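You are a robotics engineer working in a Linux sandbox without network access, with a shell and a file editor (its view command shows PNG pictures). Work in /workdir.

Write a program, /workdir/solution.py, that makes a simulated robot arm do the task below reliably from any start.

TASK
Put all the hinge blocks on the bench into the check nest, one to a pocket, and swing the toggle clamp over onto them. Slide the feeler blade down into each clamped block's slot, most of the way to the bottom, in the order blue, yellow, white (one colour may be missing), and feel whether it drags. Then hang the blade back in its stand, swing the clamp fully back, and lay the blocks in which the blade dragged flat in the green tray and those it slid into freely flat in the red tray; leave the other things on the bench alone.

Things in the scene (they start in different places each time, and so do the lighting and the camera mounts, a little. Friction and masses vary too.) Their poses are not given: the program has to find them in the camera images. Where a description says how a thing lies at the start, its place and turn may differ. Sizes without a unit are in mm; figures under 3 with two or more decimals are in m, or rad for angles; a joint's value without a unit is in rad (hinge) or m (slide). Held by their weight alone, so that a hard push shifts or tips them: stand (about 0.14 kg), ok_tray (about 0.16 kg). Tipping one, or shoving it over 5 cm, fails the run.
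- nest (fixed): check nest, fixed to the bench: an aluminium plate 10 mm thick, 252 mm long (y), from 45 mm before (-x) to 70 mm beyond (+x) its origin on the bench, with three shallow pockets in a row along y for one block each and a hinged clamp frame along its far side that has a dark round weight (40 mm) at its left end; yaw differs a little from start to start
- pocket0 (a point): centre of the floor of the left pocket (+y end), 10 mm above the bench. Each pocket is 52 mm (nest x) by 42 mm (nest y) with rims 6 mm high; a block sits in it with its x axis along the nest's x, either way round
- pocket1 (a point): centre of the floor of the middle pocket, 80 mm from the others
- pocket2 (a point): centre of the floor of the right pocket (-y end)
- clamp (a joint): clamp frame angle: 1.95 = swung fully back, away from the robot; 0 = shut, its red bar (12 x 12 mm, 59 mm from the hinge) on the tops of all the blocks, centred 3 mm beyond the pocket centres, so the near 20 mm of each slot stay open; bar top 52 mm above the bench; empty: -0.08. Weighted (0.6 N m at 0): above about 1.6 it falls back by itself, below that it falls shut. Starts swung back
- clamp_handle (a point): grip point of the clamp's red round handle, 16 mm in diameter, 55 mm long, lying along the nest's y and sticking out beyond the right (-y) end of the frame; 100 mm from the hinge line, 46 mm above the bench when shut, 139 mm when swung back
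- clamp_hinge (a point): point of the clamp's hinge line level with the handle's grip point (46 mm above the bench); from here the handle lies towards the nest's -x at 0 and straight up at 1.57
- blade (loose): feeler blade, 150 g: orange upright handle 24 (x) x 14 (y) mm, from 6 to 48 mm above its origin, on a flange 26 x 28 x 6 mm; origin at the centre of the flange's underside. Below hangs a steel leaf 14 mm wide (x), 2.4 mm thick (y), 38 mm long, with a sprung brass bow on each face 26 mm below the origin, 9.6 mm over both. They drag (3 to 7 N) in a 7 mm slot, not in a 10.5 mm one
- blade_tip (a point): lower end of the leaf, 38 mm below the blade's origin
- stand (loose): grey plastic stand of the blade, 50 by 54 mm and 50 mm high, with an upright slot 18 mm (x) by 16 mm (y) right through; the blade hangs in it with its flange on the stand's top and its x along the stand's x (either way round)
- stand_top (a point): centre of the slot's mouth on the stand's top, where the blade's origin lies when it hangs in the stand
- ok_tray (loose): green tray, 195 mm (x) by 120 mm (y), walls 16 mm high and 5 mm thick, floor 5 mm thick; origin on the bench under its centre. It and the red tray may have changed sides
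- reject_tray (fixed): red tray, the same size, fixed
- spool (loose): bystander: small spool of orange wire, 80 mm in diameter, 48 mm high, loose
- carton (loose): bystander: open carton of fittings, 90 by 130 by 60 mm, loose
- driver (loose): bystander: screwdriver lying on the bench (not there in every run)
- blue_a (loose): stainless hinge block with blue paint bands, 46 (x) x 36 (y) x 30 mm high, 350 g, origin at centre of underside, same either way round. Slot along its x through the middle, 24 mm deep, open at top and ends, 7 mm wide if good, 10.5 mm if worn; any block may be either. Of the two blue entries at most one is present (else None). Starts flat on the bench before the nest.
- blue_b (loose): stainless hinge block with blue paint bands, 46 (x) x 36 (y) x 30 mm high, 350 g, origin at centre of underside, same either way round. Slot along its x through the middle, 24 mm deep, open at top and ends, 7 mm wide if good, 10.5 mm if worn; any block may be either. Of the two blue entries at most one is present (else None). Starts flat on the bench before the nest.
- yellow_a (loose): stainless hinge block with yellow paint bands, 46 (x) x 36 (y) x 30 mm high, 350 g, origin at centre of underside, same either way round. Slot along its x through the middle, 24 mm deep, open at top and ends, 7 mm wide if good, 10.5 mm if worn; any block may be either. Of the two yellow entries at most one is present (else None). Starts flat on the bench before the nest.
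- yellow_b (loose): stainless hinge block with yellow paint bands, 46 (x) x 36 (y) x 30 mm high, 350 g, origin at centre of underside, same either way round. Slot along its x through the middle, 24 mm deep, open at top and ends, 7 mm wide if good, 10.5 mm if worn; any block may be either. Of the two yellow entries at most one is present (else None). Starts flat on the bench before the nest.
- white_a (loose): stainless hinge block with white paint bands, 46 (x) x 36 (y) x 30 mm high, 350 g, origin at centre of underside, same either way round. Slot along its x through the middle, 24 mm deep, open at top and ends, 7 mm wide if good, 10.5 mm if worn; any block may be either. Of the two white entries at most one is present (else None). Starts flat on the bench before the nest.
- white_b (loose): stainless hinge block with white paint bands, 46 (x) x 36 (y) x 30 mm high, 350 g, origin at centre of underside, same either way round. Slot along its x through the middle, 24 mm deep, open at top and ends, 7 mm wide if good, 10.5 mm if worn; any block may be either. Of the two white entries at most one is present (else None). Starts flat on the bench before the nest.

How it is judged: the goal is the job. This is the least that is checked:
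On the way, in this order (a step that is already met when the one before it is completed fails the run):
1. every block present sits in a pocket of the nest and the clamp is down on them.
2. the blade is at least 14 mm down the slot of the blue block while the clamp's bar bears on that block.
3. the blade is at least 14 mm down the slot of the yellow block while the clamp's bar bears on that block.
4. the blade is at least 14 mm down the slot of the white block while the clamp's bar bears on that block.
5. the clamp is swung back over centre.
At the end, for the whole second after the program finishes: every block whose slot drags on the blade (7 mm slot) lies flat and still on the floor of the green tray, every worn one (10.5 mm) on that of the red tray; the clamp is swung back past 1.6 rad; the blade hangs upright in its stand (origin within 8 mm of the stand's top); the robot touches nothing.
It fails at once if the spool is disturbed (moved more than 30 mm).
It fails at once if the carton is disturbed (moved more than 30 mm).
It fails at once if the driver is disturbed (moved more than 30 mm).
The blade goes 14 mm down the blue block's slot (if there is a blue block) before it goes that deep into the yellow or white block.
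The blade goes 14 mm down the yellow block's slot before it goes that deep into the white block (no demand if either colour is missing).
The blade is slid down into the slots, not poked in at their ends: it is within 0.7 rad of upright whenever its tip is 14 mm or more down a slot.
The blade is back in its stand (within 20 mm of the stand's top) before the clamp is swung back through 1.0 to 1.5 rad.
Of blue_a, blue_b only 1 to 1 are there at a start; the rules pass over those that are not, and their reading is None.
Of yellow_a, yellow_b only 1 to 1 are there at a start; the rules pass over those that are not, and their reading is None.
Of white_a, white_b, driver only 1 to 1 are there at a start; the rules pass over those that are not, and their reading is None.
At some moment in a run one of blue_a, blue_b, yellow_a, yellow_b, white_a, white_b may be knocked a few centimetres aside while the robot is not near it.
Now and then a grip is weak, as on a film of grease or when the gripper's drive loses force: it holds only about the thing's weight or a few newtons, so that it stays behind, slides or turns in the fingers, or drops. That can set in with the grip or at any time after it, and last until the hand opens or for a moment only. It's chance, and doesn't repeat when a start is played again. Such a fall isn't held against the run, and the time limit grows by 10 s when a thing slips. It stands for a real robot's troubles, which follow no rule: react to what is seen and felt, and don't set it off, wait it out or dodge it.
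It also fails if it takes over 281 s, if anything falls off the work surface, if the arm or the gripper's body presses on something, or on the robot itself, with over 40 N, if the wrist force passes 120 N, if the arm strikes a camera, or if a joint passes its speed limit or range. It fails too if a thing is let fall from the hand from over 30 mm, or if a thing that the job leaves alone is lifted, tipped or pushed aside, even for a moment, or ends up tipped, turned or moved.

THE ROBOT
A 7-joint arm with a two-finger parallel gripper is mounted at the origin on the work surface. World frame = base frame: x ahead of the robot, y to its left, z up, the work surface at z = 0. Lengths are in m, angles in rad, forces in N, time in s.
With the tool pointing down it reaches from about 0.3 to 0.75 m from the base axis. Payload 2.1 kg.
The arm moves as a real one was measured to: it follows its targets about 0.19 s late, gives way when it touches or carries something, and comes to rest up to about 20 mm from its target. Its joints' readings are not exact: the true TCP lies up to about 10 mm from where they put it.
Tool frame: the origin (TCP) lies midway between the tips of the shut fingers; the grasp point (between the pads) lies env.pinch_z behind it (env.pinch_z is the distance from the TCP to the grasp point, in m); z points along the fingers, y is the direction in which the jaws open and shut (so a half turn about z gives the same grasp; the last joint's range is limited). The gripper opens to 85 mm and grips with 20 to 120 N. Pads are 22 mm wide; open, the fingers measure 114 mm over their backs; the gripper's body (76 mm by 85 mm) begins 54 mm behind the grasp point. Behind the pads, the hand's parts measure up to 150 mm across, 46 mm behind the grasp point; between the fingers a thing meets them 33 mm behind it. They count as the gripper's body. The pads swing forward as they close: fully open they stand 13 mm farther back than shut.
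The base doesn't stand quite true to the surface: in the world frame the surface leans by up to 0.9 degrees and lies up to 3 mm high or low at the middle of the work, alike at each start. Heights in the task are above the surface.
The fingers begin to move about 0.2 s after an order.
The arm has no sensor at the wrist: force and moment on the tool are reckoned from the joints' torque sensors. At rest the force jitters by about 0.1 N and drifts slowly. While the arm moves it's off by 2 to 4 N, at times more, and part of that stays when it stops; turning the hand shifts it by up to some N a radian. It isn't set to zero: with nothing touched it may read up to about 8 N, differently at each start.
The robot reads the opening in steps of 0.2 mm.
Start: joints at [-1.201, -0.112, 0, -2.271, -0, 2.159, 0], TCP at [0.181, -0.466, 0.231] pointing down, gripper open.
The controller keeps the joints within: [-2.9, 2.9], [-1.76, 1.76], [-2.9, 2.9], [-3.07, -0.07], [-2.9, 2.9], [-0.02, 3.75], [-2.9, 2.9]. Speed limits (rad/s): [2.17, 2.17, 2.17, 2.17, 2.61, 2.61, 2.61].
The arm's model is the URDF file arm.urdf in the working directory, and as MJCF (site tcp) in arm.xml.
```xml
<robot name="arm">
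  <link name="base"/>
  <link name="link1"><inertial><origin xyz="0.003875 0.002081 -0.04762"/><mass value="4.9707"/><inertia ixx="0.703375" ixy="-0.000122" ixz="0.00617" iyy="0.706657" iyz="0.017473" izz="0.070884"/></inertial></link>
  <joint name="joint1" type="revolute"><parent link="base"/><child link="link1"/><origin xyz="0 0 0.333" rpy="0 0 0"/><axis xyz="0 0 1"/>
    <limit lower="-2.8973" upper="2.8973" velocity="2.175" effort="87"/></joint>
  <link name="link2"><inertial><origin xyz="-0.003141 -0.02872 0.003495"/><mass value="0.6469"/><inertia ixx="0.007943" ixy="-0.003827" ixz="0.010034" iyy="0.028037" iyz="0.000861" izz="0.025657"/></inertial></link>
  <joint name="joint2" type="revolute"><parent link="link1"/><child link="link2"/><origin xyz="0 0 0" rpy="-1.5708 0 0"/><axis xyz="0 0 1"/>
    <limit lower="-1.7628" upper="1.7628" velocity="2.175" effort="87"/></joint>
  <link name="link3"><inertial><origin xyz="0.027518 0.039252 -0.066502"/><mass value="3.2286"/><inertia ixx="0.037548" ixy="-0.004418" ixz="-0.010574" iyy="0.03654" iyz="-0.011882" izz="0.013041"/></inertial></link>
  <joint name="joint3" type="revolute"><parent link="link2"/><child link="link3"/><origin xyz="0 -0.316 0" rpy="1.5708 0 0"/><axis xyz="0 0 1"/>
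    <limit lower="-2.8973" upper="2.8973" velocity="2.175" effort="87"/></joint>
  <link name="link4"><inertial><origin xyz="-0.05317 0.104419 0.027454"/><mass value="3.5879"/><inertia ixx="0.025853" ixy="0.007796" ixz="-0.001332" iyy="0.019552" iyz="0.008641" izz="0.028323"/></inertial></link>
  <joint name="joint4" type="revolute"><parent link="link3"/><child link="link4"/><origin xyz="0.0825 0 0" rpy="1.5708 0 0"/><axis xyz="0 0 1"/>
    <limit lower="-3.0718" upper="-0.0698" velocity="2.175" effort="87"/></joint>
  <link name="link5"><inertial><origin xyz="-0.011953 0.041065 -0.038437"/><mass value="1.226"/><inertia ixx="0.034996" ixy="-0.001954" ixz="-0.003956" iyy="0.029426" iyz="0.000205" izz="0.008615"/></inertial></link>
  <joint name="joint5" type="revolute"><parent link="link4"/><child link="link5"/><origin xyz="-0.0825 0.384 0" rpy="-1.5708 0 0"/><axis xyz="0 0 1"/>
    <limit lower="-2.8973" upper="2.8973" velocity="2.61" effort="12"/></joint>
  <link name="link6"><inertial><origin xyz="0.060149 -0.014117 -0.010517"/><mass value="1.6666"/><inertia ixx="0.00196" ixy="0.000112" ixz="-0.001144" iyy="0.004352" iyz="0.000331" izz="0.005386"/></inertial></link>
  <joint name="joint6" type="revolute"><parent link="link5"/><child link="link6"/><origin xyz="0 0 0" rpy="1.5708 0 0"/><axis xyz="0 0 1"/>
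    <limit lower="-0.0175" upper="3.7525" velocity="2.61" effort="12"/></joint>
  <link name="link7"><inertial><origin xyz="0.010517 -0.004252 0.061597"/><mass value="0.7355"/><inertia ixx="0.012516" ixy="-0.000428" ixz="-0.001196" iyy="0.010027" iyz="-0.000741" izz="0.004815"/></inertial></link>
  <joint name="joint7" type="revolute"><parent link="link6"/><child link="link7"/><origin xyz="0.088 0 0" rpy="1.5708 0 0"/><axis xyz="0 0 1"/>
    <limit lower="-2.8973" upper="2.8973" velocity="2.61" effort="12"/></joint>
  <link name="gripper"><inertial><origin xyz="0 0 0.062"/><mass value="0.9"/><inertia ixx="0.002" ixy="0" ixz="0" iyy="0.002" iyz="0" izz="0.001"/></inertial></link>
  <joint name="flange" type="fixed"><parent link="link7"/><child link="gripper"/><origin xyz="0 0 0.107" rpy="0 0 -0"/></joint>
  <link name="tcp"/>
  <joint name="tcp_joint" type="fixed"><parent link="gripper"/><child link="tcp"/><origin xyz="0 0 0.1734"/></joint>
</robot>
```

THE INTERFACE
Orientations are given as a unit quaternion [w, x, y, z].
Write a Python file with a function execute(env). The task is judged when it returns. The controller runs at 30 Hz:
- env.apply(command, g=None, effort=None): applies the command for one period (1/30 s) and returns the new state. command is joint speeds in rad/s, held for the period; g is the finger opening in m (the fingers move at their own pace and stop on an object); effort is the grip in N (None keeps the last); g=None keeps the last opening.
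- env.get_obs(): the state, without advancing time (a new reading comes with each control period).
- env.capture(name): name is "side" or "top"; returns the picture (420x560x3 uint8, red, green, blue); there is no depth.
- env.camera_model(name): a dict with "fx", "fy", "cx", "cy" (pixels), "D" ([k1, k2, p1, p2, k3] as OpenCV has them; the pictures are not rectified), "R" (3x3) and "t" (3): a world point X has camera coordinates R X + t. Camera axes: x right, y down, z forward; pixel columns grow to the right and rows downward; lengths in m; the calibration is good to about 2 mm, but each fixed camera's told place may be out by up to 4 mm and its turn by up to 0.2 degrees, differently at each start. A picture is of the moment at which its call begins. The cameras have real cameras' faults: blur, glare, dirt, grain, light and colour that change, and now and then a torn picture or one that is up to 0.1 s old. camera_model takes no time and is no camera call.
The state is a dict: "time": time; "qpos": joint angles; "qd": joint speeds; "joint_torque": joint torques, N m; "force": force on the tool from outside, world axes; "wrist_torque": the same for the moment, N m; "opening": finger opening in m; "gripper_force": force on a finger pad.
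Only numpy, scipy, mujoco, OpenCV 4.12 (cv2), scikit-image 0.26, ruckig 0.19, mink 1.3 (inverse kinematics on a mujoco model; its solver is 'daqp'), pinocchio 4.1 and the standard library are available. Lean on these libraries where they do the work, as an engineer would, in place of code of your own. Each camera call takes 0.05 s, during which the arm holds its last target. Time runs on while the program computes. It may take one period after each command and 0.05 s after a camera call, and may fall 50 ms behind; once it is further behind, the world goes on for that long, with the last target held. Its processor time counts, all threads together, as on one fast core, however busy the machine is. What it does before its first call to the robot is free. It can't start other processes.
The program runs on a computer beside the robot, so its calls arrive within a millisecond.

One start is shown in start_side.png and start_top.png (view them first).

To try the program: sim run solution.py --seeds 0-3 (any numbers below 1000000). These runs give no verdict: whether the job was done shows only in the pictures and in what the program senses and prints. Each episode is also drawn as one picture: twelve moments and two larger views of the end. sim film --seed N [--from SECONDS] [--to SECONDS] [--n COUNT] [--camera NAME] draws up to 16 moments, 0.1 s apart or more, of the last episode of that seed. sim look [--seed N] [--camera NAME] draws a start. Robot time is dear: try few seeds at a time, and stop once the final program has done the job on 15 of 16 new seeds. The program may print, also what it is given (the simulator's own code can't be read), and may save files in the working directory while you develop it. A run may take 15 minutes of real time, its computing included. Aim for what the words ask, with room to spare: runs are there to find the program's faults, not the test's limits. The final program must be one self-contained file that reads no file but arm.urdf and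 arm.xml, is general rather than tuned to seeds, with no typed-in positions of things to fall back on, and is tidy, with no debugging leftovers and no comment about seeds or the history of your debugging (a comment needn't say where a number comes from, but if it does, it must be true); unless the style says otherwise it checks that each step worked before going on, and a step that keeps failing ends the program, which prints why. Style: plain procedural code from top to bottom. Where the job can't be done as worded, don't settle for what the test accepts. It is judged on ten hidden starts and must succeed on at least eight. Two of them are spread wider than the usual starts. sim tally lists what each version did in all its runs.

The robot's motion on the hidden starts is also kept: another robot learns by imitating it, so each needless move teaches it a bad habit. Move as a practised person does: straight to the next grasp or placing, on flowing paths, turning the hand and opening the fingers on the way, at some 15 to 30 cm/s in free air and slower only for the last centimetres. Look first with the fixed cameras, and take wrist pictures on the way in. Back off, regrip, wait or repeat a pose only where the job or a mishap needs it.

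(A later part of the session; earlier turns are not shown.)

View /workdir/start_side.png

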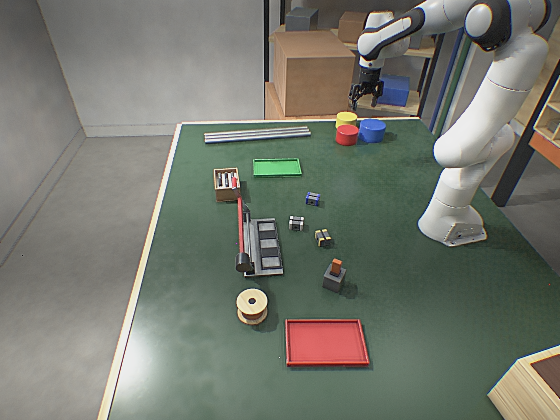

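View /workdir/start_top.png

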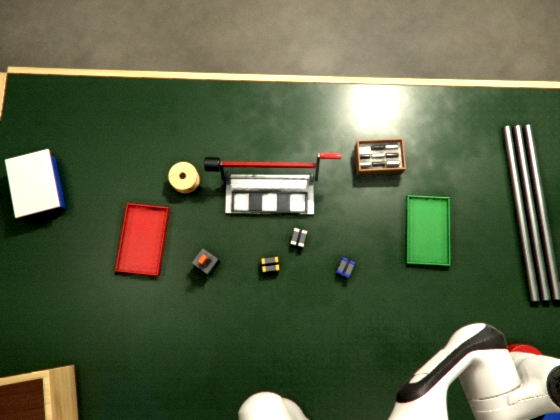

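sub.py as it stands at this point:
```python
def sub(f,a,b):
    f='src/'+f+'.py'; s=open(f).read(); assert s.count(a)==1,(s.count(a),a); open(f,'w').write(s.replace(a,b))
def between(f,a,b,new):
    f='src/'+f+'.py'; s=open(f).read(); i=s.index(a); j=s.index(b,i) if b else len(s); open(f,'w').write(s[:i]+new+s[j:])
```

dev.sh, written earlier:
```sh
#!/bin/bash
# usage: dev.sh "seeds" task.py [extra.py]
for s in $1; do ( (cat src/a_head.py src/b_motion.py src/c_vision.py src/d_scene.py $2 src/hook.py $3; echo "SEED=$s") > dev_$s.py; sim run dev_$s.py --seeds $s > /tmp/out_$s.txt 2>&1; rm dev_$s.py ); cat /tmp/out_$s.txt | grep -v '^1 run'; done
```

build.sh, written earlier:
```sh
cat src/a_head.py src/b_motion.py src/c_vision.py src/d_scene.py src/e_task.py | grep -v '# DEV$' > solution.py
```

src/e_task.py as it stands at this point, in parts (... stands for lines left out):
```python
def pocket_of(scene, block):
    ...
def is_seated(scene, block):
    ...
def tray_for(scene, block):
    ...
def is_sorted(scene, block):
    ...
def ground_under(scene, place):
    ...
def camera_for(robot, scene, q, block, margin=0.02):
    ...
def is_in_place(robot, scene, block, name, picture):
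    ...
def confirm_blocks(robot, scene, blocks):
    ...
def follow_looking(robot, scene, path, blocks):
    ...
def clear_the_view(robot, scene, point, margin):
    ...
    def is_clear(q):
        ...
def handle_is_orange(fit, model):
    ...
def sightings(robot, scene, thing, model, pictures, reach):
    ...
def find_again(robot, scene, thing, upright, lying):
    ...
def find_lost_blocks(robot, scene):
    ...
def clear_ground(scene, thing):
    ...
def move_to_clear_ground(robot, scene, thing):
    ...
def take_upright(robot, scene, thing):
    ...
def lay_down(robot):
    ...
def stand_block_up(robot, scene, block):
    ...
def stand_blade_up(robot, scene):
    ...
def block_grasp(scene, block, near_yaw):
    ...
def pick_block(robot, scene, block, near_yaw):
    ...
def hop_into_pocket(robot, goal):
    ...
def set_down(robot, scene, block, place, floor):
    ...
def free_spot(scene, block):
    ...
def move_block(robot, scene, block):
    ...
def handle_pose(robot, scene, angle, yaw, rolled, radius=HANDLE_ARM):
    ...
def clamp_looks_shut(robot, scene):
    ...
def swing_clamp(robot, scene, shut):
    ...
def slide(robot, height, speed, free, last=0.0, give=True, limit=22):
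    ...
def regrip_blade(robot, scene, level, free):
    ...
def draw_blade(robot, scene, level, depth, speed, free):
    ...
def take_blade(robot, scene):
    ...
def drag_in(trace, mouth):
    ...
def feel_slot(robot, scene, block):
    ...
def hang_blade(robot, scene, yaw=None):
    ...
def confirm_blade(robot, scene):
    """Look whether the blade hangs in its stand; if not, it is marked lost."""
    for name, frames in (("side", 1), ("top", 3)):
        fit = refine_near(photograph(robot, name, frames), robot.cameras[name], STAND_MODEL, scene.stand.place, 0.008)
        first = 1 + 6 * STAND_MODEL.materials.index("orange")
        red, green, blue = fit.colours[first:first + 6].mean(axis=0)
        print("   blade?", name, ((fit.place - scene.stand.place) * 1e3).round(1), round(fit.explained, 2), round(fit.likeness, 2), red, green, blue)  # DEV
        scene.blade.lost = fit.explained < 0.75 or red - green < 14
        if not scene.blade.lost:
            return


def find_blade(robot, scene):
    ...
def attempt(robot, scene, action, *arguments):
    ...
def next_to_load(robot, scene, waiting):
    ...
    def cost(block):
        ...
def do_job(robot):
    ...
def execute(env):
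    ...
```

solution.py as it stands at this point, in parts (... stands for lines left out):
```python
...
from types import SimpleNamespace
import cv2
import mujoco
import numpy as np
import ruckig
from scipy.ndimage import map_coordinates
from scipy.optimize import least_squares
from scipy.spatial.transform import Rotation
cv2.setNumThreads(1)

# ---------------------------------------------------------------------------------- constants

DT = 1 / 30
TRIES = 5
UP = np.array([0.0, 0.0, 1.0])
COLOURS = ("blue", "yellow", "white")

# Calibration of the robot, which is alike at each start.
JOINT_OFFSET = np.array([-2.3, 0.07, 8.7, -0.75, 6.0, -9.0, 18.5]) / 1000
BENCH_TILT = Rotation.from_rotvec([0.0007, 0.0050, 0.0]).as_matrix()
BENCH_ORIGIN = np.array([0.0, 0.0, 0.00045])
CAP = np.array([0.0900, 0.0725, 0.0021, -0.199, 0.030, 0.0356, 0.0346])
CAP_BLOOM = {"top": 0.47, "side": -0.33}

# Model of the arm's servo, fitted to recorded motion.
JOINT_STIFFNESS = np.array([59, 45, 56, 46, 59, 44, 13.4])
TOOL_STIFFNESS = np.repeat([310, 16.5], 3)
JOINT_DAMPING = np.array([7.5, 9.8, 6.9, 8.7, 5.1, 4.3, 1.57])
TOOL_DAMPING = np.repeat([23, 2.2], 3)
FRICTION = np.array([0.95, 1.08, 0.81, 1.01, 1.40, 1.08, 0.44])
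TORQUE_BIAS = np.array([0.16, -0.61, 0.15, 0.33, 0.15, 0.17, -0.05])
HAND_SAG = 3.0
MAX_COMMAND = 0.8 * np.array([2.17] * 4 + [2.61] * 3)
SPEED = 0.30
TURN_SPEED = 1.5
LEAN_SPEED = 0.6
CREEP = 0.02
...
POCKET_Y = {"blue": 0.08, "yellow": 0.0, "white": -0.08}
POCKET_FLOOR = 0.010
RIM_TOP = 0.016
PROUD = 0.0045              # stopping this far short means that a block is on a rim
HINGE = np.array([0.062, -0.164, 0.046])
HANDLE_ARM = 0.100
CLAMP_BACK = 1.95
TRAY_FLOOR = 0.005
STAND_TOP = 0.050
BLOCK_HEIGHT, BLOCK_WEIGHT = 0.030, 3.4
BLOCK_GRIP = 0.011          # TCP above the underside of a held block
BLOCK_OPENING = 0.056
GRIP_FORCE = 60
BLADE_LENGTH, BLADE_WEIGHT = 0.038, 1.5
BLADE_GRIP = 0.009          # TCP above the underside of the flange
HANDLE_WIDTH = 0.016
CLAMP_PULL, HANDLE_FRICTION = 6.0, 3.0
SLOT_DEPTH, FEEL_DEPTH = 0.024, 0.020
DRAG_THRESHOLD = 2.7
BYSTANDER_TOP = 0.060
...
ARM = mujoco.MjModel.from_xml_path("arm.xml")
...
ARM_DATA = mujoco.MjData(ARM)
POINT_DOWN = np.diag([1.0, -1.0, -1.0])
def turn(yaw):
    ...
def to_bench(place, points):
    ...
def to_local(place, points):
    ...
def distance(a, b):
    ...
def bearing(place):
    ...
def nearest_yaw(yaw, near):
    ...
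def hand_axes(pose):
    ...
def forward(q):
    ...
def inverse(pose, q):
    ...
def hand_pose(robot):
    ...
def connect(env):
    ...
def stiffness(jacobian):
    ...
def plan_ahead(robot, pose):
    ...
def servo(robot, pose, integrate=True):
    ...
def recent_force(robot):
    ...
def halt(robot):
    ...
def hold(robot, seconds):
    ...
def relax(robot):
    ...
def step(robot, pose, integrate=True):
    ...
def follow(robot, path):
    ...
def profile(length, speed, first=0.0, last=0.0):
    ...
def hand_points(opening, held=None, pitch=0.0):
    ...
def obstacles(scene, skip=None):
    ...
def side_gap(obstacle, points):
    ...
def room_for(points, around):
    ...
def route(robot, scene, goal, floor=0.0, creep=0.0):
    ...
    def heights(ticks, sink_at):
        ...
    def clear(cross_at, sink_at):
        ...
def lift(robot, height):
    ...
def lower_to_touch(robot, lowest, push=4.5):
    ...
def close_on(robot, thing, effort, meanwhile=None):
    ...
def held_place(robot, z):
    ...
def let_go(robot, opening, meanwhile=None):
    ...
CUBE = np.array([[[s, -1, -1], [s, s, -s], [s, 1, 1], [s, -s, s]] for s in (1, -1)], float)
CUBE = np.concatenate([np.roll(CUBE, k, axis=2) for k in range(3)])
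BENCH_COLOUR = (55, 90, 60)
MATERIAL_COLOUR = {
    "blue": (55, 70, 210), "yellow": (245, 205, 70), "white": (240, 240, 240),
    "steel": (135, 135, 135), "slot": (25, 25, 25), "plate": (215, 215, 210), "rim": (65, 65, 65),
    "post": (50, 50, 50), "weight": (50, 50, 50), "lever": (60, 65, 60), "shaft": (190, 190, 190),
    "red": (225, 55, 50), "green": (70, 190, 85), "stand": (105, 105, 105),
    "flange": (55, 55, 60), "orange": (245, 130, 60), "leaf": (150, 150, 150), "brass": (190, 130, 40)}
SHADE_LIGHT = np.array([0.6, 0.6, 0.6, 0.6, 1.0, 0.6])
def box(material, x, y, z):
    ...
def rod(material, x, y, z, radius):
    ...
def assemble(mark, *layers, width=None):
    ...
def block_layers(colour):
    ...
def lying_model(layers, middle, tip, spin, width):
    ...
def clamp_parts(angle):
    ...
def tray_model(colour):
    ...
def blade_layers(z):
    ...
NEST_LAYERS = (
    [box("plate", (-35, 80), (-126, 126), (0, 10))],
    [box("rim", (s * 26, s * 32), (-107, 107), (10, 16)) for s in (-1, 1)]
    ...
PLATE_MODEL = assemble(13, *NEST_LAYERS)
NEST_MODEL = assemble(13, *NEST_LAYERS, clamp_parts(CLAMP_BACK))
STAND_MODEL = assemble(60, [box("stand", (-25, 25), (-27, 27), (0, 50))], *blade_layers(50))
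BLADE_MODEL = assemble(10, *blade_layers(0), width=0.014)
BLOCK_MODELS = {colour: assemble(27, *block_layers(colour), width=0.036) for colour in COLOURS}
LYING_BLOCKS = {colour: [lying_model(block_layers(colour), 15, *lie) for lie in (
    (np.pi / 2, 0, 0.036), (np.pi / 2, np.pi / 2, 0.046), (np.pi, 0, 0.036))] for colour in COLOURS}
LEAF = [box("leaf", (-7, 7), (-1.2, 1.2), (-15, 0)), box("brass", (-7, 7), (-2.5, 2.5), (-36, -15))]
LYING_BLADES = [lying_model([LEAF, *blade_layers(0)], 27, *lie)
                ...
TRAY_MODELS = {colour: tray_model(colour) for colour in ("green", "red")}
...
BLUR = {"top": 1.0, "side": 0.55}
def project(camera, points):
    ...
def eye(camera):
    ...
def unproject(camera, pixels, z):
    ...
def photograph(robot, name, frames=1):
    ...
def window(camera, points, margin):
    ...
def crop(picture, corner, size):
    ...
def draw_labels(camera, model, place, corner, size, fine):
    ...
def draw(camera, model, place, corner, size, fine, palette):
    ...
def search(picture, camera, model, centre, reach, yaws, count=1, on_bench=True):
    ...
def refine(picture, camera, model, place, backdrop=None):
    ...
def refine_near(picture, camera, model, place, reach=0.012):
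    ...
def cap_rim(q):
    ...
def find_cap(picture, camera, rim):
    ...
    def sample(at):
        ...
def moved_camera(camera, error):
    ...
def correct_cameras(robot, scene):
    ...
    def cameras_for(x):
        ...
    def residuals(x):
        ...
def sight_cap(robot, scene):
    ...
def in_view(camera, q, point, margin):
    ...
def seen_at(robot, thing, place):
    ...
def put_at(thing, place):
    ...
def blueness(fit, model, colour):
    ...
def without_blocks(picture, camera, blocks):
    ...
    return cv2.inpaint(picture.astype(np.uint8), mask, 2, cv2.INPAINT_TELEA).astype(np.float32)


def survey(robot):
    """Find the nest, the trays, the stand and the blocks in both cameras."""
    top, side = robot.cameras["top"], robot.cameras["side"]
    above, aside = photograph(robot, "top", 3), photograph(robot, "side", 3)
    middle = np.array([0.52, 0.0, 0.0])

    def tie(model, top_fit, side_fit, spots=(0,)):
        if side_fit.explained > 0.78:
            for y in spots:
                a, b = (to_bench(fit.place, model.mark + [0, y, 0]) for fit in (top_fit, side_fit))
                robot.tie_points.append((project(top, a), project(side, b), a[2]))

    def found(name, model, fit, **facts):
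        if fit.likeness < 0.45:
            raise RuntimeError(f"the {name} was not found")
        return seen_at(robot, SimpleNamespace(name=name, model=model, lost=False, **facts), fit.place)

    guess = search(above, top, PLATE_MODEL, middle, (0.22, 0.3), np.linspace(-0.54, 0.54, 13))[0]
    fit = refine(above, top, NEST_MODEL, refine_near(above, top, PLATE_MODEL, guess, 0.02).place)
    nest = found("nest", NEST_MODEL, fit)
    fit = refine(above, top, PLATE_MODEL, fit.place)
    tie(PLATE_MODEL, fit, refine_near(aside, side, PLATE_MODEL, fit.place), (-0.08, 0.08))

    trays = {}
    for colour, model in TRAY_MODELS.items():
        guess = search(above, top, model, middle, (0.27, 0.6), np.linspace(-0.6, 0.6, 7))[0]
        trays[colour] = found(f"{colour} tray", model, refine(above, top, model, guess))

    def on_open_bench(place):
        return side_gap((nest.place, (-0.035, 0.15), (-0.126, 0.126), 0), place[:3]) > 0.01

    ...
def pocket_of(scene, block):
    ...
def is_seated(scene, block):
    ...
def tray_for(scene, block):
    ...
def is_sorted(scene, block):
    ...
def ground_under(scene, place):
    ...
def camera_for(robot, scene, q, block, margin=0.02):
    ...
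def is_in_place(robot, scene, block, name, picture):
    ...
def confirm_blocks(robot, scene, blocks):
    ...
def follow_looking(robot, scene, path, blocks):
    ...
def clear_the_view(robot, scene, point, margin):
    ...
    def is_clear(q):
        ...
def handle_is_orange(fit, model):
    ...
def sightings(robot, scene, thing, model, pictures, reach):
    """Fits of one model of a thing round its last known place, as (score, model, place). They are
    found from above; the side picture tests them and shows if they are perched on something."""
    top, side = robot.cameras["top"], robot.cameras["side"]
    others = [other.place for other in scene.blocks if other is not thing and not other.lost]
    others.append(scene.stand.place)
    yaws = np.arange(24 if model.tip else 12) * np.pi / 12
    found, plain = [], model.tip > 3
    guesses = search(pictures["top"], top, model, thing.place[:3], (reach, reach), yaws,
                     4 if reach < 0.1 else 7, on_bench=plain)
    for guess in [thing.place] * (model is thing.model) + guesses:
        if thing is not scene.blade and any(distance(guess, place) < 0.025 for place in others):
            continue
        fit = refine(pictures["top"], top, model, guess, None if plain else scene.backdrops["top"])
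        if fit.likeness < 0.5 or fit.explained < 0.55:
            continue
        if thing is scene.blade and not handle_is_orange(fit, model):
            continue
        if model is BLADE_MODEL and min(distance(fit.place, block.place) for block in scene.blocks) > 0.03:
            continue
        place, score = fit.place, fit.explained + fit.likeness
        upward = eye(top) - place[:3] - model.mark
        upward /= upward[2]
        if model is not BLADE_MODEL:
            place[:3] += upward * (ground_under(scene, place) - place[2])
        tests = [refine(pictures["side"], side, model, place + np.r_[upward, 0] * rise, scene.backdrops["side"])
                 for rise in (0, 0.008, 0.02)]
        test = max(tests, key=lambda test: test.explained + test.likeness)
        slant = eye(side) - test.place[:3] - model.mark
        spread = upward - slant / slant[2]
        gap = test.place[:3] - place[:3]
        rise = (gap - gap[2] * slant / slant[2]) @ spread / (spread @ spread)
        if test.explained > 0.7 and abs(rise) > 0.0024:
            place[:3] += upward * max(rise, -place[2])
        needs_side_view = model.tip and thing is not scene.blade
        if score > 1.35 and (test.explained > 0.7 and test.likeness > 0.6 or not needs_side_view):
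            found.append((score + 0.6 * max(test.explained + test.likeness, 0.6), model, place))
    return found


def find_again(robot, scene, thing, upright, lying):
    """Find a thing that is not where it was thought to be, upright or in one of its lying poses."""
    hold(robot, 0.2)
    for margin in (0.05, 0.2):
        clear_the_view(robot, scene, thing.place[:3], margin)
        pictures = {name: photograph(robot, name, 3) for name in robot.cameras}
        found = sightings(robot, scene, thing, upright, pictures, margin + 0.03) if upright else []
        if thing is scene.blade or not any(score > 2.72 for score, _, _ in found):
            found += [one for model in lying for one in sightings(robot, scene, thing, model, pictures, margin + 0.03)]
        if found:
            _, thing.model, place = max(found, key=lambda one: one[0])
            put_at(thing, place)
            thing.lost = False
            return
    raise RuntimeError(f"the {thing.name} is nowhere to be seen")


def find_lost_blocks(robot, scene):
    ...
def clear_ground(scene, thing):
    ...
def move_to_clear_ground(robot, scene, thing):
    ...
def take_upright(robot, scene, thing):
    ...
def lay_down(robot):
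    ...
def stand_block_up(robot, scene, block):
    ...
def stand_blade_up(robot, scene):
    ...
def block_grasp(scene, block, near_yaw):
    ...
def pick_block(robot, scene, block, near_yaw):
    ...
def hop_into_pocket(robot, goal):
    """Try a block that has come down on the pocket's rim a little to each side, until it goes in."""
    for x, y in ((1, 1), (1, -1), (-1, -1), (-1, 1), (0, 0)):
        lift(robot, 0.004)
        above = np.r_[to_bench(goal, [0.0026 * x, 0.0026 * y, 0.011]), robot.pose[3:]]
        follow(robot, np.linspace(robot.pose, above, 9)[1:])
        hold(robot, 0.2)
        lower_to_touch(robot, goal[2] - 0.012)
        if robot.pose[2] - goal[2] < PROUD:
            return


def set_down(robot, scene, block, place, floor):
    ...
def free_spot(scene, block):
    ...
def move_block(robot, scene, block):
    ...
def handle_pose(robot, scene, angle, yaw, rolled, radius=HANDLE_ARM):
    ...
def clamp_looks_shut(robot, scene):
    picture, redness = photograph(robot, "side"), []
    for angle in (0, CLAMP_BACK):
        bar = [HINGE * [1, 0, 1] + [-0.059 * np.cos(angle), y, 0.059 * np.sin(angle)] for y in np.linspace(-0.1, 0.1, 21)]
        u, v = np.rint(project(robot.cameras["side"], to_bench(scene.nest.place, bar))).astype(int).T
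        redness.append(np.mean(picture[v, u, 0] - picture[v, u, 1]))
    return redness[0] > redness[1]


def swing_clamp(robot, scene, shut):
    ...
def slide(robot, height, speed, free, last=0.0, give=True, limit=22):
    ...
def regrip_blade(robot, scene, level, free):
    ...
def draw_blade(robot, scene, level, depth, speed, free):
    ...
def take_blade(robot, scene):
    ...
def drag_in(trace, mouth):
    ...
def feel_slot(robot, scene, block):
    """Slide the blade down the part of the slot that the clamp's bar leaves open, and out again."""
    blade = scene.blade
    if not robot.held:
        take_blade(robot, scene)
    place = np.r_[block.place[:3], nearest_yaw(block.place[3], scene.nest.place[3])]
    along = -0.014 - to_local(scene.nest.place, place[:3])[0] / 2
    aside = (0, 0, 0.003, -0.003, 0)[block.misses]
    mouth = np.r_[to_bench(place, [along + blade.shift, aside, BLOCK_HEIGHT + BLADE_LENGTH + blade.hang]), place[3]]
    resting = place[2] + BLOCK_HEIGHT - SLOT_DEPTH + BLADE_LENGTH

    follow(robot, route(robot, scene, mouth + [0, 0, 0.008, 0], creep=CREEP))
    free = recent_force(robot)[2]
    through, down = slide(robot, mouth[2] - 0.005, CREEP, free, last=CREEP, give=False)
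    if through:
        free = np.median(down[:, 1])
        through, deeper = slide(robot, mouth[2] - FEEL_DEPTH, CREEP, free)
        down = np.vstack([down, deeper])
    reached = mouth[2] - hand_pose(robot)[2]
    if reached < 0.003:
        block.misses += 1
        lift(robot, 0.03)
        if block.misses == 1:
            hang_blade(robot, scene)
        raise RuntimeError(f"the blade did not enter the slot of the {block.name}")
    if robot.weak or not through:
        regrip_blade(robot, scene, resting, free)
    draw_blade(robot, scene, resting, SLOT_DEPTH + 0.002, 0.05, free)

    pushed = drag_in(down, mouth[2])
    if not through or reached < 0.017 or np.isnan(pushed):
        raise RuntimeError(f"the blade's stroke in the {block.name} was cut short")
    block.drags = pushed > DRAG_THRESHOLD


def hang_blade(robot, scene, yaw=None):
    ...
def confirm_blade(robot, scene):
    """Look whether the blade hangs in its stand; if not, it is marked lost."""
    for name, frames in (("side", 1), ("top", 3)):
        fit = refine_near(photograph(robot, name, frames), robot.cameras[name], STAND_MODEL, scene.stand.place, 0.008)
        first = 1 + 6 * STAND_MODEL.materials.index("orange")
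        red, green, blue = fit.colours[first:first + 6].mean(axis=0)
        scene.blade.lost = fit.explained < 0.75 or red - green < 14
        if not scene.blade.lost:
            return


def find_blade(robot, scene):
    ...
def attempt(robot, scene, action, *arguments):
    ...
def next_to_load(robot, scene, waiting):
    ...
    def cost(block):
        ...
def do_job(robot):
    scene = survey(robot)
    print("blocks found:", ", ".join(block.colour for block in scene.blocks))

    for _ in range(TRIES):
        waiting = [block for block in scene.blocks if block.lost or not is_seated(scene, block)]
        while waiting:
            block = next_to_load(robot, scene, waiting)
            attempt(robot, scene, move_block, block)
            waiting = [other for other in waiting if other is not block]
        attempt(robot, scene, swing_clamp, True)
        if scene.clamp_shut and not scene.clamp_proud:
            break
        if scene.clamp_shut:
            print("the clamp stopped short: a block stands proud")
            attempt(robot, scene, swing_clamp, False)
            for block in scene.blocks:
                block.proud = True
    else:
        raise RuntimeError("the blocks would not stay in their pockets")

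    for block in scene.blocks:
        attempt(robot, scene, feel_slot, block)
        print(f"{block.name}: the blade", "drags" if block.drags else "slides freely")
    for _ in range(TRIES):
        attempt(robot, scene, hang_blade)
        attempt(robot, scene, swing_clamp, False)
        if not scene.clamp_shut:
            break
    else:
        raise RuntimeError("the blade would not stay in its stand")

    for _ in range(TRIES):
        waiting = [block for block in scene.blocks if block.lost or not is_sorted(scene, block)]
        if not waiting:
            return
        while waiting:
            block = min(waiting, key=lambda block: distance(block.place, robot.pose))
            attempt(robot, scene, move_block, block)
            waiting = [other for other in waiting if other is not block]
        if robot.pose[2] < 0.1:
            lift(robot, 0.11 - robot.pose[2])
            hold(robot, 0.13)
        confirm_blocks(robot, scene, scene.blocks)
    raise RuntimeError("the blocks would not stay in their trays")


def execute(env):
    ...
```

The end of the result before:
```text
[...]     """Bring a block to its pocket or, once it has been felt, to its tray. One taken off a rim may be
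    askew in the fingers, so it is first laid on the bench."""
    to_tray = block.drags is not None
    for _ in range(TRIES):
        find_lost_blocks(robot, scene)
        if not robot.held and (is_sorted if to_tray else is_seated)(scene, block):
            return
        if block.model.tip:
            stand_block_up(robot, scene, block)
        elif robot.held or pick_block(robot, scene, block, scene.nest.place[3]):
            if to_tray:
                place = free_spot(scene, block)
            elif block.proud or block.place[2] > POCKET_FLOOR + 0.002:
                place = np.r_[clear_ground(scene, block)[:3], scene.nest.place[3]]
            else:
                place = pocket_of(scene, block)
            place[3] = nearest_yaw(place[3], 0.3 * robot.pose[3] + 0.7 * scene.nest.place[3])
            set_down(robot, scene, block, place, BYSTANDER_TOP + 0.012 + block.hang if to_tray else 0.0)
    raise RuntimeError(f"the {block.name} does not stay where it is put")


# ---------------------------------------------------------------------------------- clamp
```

```bash
cd /workdir; export OMP_NUM_THREADS=1; python3 - <<'E'
from sub import *
sub('e_task','red, green, blue = fit.colours[first:first + 6].mean(axis=0)','red, green, _ = fit.colours[first:first + 6].mean(axis=0)')
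sub('e_task',', red, green, blue)  # DEV',', red, green)  # DEV')
sub('e_task','''    block.drags = pushed > DRAG_THRESHOLD
''','''    block.drags = pushed > DRAG_THRESHOLD
    verdict = "drags" if block.drags else "slides freely"
    print(f"{block.name}: the blade {verdict} ({pushed:.1f} N, {reached * 1000:.0f} mm down)")
''')
sub('e_task','''        print(f"{block.name}: the blade", "drags" if block.drags else "slides freely")
''','')
sub('e_task','''        bar = [HINGE * [1, 0, 1] + [-0.059 * np.cos(angle), y, 0.059 * np.sin(angle)] for y in np.linspace(-0.1, 0.1, 21)]
''','''        bar = [HINGE * [1, 0, 1] + [-0.059 * np.cos(angle), y, 0.059 * np.sin(angle)]
               for y in np.linspace(-0.1, 0.1, 21)]
''')
sub('e_task','''            found += [one for model in lying for one in sightings(robot, scene, thing, model, pictures, margin + 0.03)]
''','''            for model in lying:
                found += sightings(robot, scene, thing, model, pictures, margin + 0.03)
''')
sub('e_task','''    found, plain = [], model.tip > 3
''','''    found, upturned = [], model.tip > 3
''')
sub('e_task','on_bench=plain','on_bench=upturned'); sub('e_task','None if plain else','None if upturned else')
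sub('e_task','''    for guess in [thing.place] * (model is thing.model) + guesses:
''','''    if model is thing.model:
        guesses.append(thing.place)
    for guess in guesses:
''')
sub('e_task','''    found from above; the side picture tests them and shows if they are perched on something."""''','''    found from above; the side picture tests them and shows if they are perched on something. An
    upturned block shows plain steel, so only its outline against the bench tells."""''')
sub('e_task','''            return
    raise RuntimeError(f"the {thing.name} is nowhere''','''            print(f"the {thing.name} was found again")
            return
    raise RuntimeError(f"the {thing.name} is nowhere''')
sub('e_task','''until it goes in."""
''','''until it goes in."""
    print("the block came down on a rim")
''')
sub('d_scene','''    middle = np.array([0.52, 0.0, 0.0])
''','')
s=open('src/d_scene.py').read().replace(', middle, (',', SEARCH_CENTRE, ('); open('src/d_scene.py','w').write(s)
sub('d_scene','''        for guess in search(above, top, model, SEARCH_CENTRE, (0.25, 0.45), np.arange(12) * np.pi / 12, count):''','''        for guess in search(above, top, model, SEARCH_CENTRE, (0.25, 0.45), np.arange(12) * np.pi / 12, count):''')
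sub('a_head','''COLOURS = ("blue", "yellow", "white")
''','''COLOURS = ("blue", "yellow", "white")
SEARCH_CENTRE = np.array([0.52, 0.0, 0.0])      # middle of the arm's reach
''')
sub('a_head','''CAP = np.array([0.0900, 0.0725, 0.0021, -0.199, 0.030, 0.0356, 0.0346])
CAP_BLOOM = {"top": 0.47, "side": -0.33}''','''CAP = np.array([0.0900, 0.0725, 0.0021, -0.199, 0.030, 0.0356, 0.0346])     # centre, tilts, radii
CAP_BLOOM = {"top": 0.47, "side": -0.33}                                    # pixels''')
E
bash build.sh; awk 'length>118{print NR": "$0}' solution.py; grep -n -i 'seed\|DEV\|debug' solution.py; sim run solution.py --seeds 100-103
```

```text
seed 100: ran (66.48 s, 0.88 s of it while the program computed)
  peaks (forces smoothed over 0.04 s; joint_speed as a share of its limit): {'wrist_N': 11.17, 'joint_speed': 0.58}
  printed:
    blocks found: blue, yellow, white
    blue block: the blade drags (6.4 N, 20 mm down)
    yellow block: the blade slides freely (-0.5 N, 20 mm down)
    white block: the blade drags (6.0 N, 19 mm down)
    done
seed 101: ran (70.41 s, 1.46 s of it while the program computed)
  peaks (forces smoothed over 0.04 s; joint_speed as a share of its limit): {'wrist_N': 9.92, 'joint_speed': 0.59}
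  printed:
    blocks found: blue, yellow, white
    the yellow block was found again
    blue block: the blade slides freely (0.4 N, 20 mm down)
    yellow block: the blade slides freely (0.5 N, 20 mm down)
    white block: the blade slides freely (-0.0 N, 19 mm down)
    the grip on the blue block was weak
    done
seed 102: ran (67.98 s, 1.01 s of it while the program computed)
  peaks (forces smoothed over 0.04 s; joint_speed as a share of its limit): {'wrist_N': 12.06, 'joint_speed': 0.58}
  printed:
    blocks found: blue, yellow, white
    blue block: the blade drags (7.9 N, 19 mm down)
    yellow block: the blade drags (8.1 N, 20 mm down)
    white block: the blade slides freely (0.0 N, 20 mm down)
    the grip on the yellow block was weak
    done
seed 103: ran (70.05 s, 1.18 s of it while the program computed)
  peaks (forces smoothed over 0.04 s; joint_speed as a share of its limit): {'wrist_N': 22.85, 'joint_speed': 0.59}
  printed:
    blocks found: blue, yellow, white
    the blue block slipped out of the fingers
    the blue block was found again
    taking a fresh grip on the blade
    blue block: the blade slides freely (-0.2 N, 19 mm down)
    yellow block: the blade slides freely (-4.0 N, 19 mm down)
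    white block: the blade drags (6.9 N, 20 mm down)
    done
seed 100 drawn, picture: /workdir/pics/film_76_100.png
seed 101 drawn, picture: /workdir/pics/film_76_101.png
seed 102 drawn, picture: /workdir/pics/film_76_102.png
seed 103 drawn, picture: /workdir/pics/film_76_103.png
4 run
```

View /workdir/pics/film_76_103.png

```bash
cd /workdir; cat grab.py t_slot.py; python3 -c "
import cv2; print(cv2.imread('pics/film_76_103.png').shape)"
```

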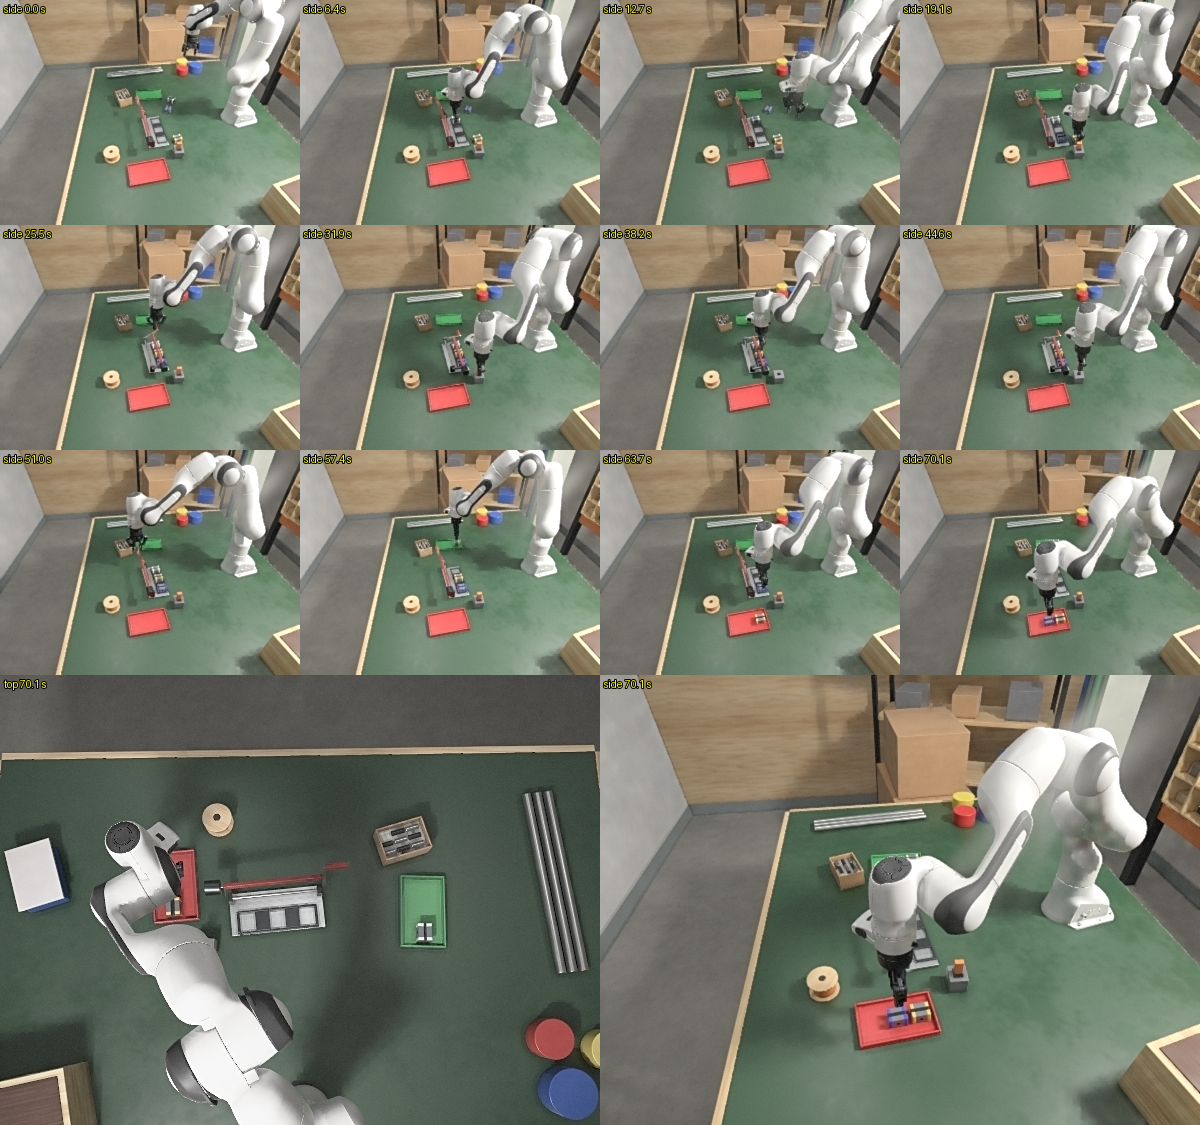

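```text
import numpy as np, pickle, time, os
def execute(env):
    o=env.get_obs()
    d={'obs':o,'pinch':env.pinch_z,'cam':{n:env.camera_model(n) for n in('top','side')},'top':[],'side':[]}
    for i in range(3):
        for n in('top','side'): d[n].append(env.capture(n))
    pickle.dump(d,open(f'data/g_{time.time_ns()}.pkl','wb'))
import pickle,sys
src=''.join(open(f'src/{f}.py').read() for f in('a_head','b_motion','c_vision','d_scene','e_task')); exec(src)
from plot import plot
class E:
    def __init__(s,P): s.P=list(P)
    def capture(s,n): return s.P.pop(0)[2]
i=src.index('def block_model'); code=src[i:src.index('def clamp_parts')]
def bm(c,w):
    d=dict(globals()); exec(code.replace('4.4',str(w/2)),d); return d['block_model'](c)
def slots(top,side,cams,blocks):
    o=[]
    for b in blocks:
        r=[np.log((1-refine(im,cams[n],bm(b.colour,7),b.place).explained)/(1-refine(im,cams[n],bm(b.colour,10.5),b.place).explained)) for n,im in(('top',top),('side',side))]
        o.append(f"{b.colour}:{'tight' if sum(r)<0 else 'worn'}({r[0]:.2f},{r[1]:.2f})")
    return o
if __name__=='__main__':
  pan=[]
  for s in sys.argv[1:]:
    D=pickle.load(open(f'data/r_{s}.pkl','rb')); r=D['robot']; r.env=E(D['pics']); r.cap_sightings=[]; r.tie_points=[]; r.cameras=dict(r.told); sc=survey(r); r.env=E(D['pics'])
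    print(s,*slots(photograph(r,'top',3),photograph(r,'side',3),r.cameras,sc.blocks),[b.drags for b in D['scene'].blocks])
    L=[l for l in D['log'] if l['held']=='blade']; z=np.array([forward(l['qpos'])[0][2] for l in L])
    pan.append((s,[l['time'] for l in L],np.c_[[l['force'] for l in L],((.087-z)*500).clip(-5)]))
  plot(pan,H=260)
(1125, 1200, 3)
```

```bash
cd /workdir; export OMP_NUM_THREADS=1; sim film --seed 103 --from 35.6 --to 39.4 --n 4 --camera side; cp $(ls -t pics/part* | head -1) /tmp/b.png; sed -i "s/i=src.index('def block_model')/i=src.index('def block_layers')/; s/src.index('def clamp_parts')/src.index('def lying_model')/; s/d\['block_model'\](c)/assemble(27,*d['block_layers'](c))/" t_slot.py; ./dev.sh 103 src/e_task.py | grep -v 'in place\|redness' | cut -c1-150; python3 t_slot.py 103
```

View /tmp/b.png

View /tmp/p.png

```text
picture: /workdir/pics/part_7_103.png
seed 103: ran (79.48 s, 4.58 s of it while the program computed)
  peaks (forces smoothed over 0.04 s; joint_speed as a share of its limit): {'wrist_N': 25.63, 'joint_speed': 0.58}
  printed:
    [0.0] blocks found: blue, yellow, white
    [6.3]    set down white block 12.0 0.5
    [8.3]    find 0.0 0 [ 0.509 -0.015  0.01   0.079] 0.78 0.85 0.93 0.87 0.05
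    [8.3]    find 0.0 0 [ 0.515 -0.037  0.025  0.102] 0.79 0.74 0.83 -0.06 11.26
    [8.3]    find 0.0 0 [ 0.509 -0.015  0.01   0.078] 0.78 0.85 0.93 0.87 0.09
    [8.3]    find 1.57 0 [0.541 0.033 0.014 0.084] 0.69 0.95 0.69 0.4 23.96
    [8.3]    find 1.57 0 [ 0.493 -0.014  0.018  0.03 ] 0.56 0.87 0.74 0.04 4.05
    [8.3]    find 1.57 0 [0.48  0.061 0.048 0.131] 0.61 0.84 0.73 0.02 33.66
    [8.3]    find 3.14 0 [0.497 0.059 0.01  0.115] 0.95 0.67 0.7 0.2 31.36
    [8.3] the white block was found again
    [13.0]    set down yellow block -0.2 0.3
    [17.8]    set down blue block 6.3 0.5
    [19.8]    find 1.57 0 [0.408 0.227 0.    0.839] 0.86 0.87 0.52 0.18 19.15
    [19.8]    find 1.57 0 [0.538 0.086 0.014 0.215] 0.68 0.9 0.36 0.13 24.3
    [19.8]    find 3.14 0 [ 0.545  0.109  0.014 -0.061] 0.85 0.57 -0.03 -0.0 14.15
    [22.1]    find 0.0 0 [0.494 0.143 0.01  0.047] 0.76 0.85 0.81 0.81 0.44
    [22.1]    find 0.0 0 [ 0.51  -0.037  0.019  0.076] 0.75 0.55 0.78 -0.09 5.11
    [22.1]    find 0.0 0 [0.494 0.143 0.01  0.045] 0.76 0.85 0.81 0.81 0.43
    [22.1]    find 1.57 0 [0.722 0.325 0.    0.226] 0.79 0.58 0.46 -0.01 25.3
    [22.1]    find 1.57 0 [0.693 0.113 0.    0.265] 0.58 0.92 0.19 -0.17 20.68
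    [22.1]    find 3.14 0 [0.334 0.075 0.    1.422] 0.69 0.53 0.08 0.45 31.15
    [22.1]    find 3.14 0 [0.546 0.045 0.014 1.568] 0.77 0.54 0.04 -0.03 30.14
    [22.1]    find 3.14 0 [0.545 0.11  0.014 0.103] 0.77 0.54 -0.43 0.19 7.06
    [22.1]    find 3.14 0 [0.376 0.052 0.    1.867] 0.63 0.6 0.1 -0.01 21.22
    [22.1]    find 3.14 0 [ 0.486 -0.041  0.033  1.683] 0.68 0.57 0.86 -0.27 18.63
    [22.1] the blue block was found again
    [29.6]    clamp 0.1016 [-1.   0.4 -0.4 -0.  -0.3  1.9]
    [36.7]    drag blue block 0.28 0.0211 3.3
    [36.7] blue block: the blade slides freely (0.3 N, 21 mm down)
    [39.3] the hand ran into something
    [42.2] the blade did not enter the slot of the yellow block
    [44.9] the hand ran into something
    [48.6]    drag yellow block 2.65 0.0217 6.2
    [48.6] yellow block: the blade slides freely (2.6 N, 22 mm down)
    [51.9]    drag white block 7.55 0.0188 11.8
    [51.9] white block: the blade drags (7.6 N, 19 mm down)
    [55.1]    hung [-0.4  0.8 -0.1 -0. ]
    [57.8]    blade? side [  0.    1.1   0.  -18.7] 0.92 0.79 164.24713232042276 122.71202540156433
    [60.0]    clamp 0.1002 [ 0.2 -1.8 -0.6  0.3 -2.   1.4]
    [65.6]    set down white block 0.2 0.8
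    [71.3]    set down yellow block 0.2 0.5
    [76.6]    set down blue block 0.4 -0.4
    [78.0] done
    weak: [(4.9, 'white block', 37), (17.7, 'blue block', 30)]
seed 103 drawn, picture: /workdir/pics/film_77_103.png
103 blue:worn(-0.07,0.18) yellow:worn(0.03,0.12) white:tight(-0.31,-0.02) [np.False_, np.False_, np.True_]
```

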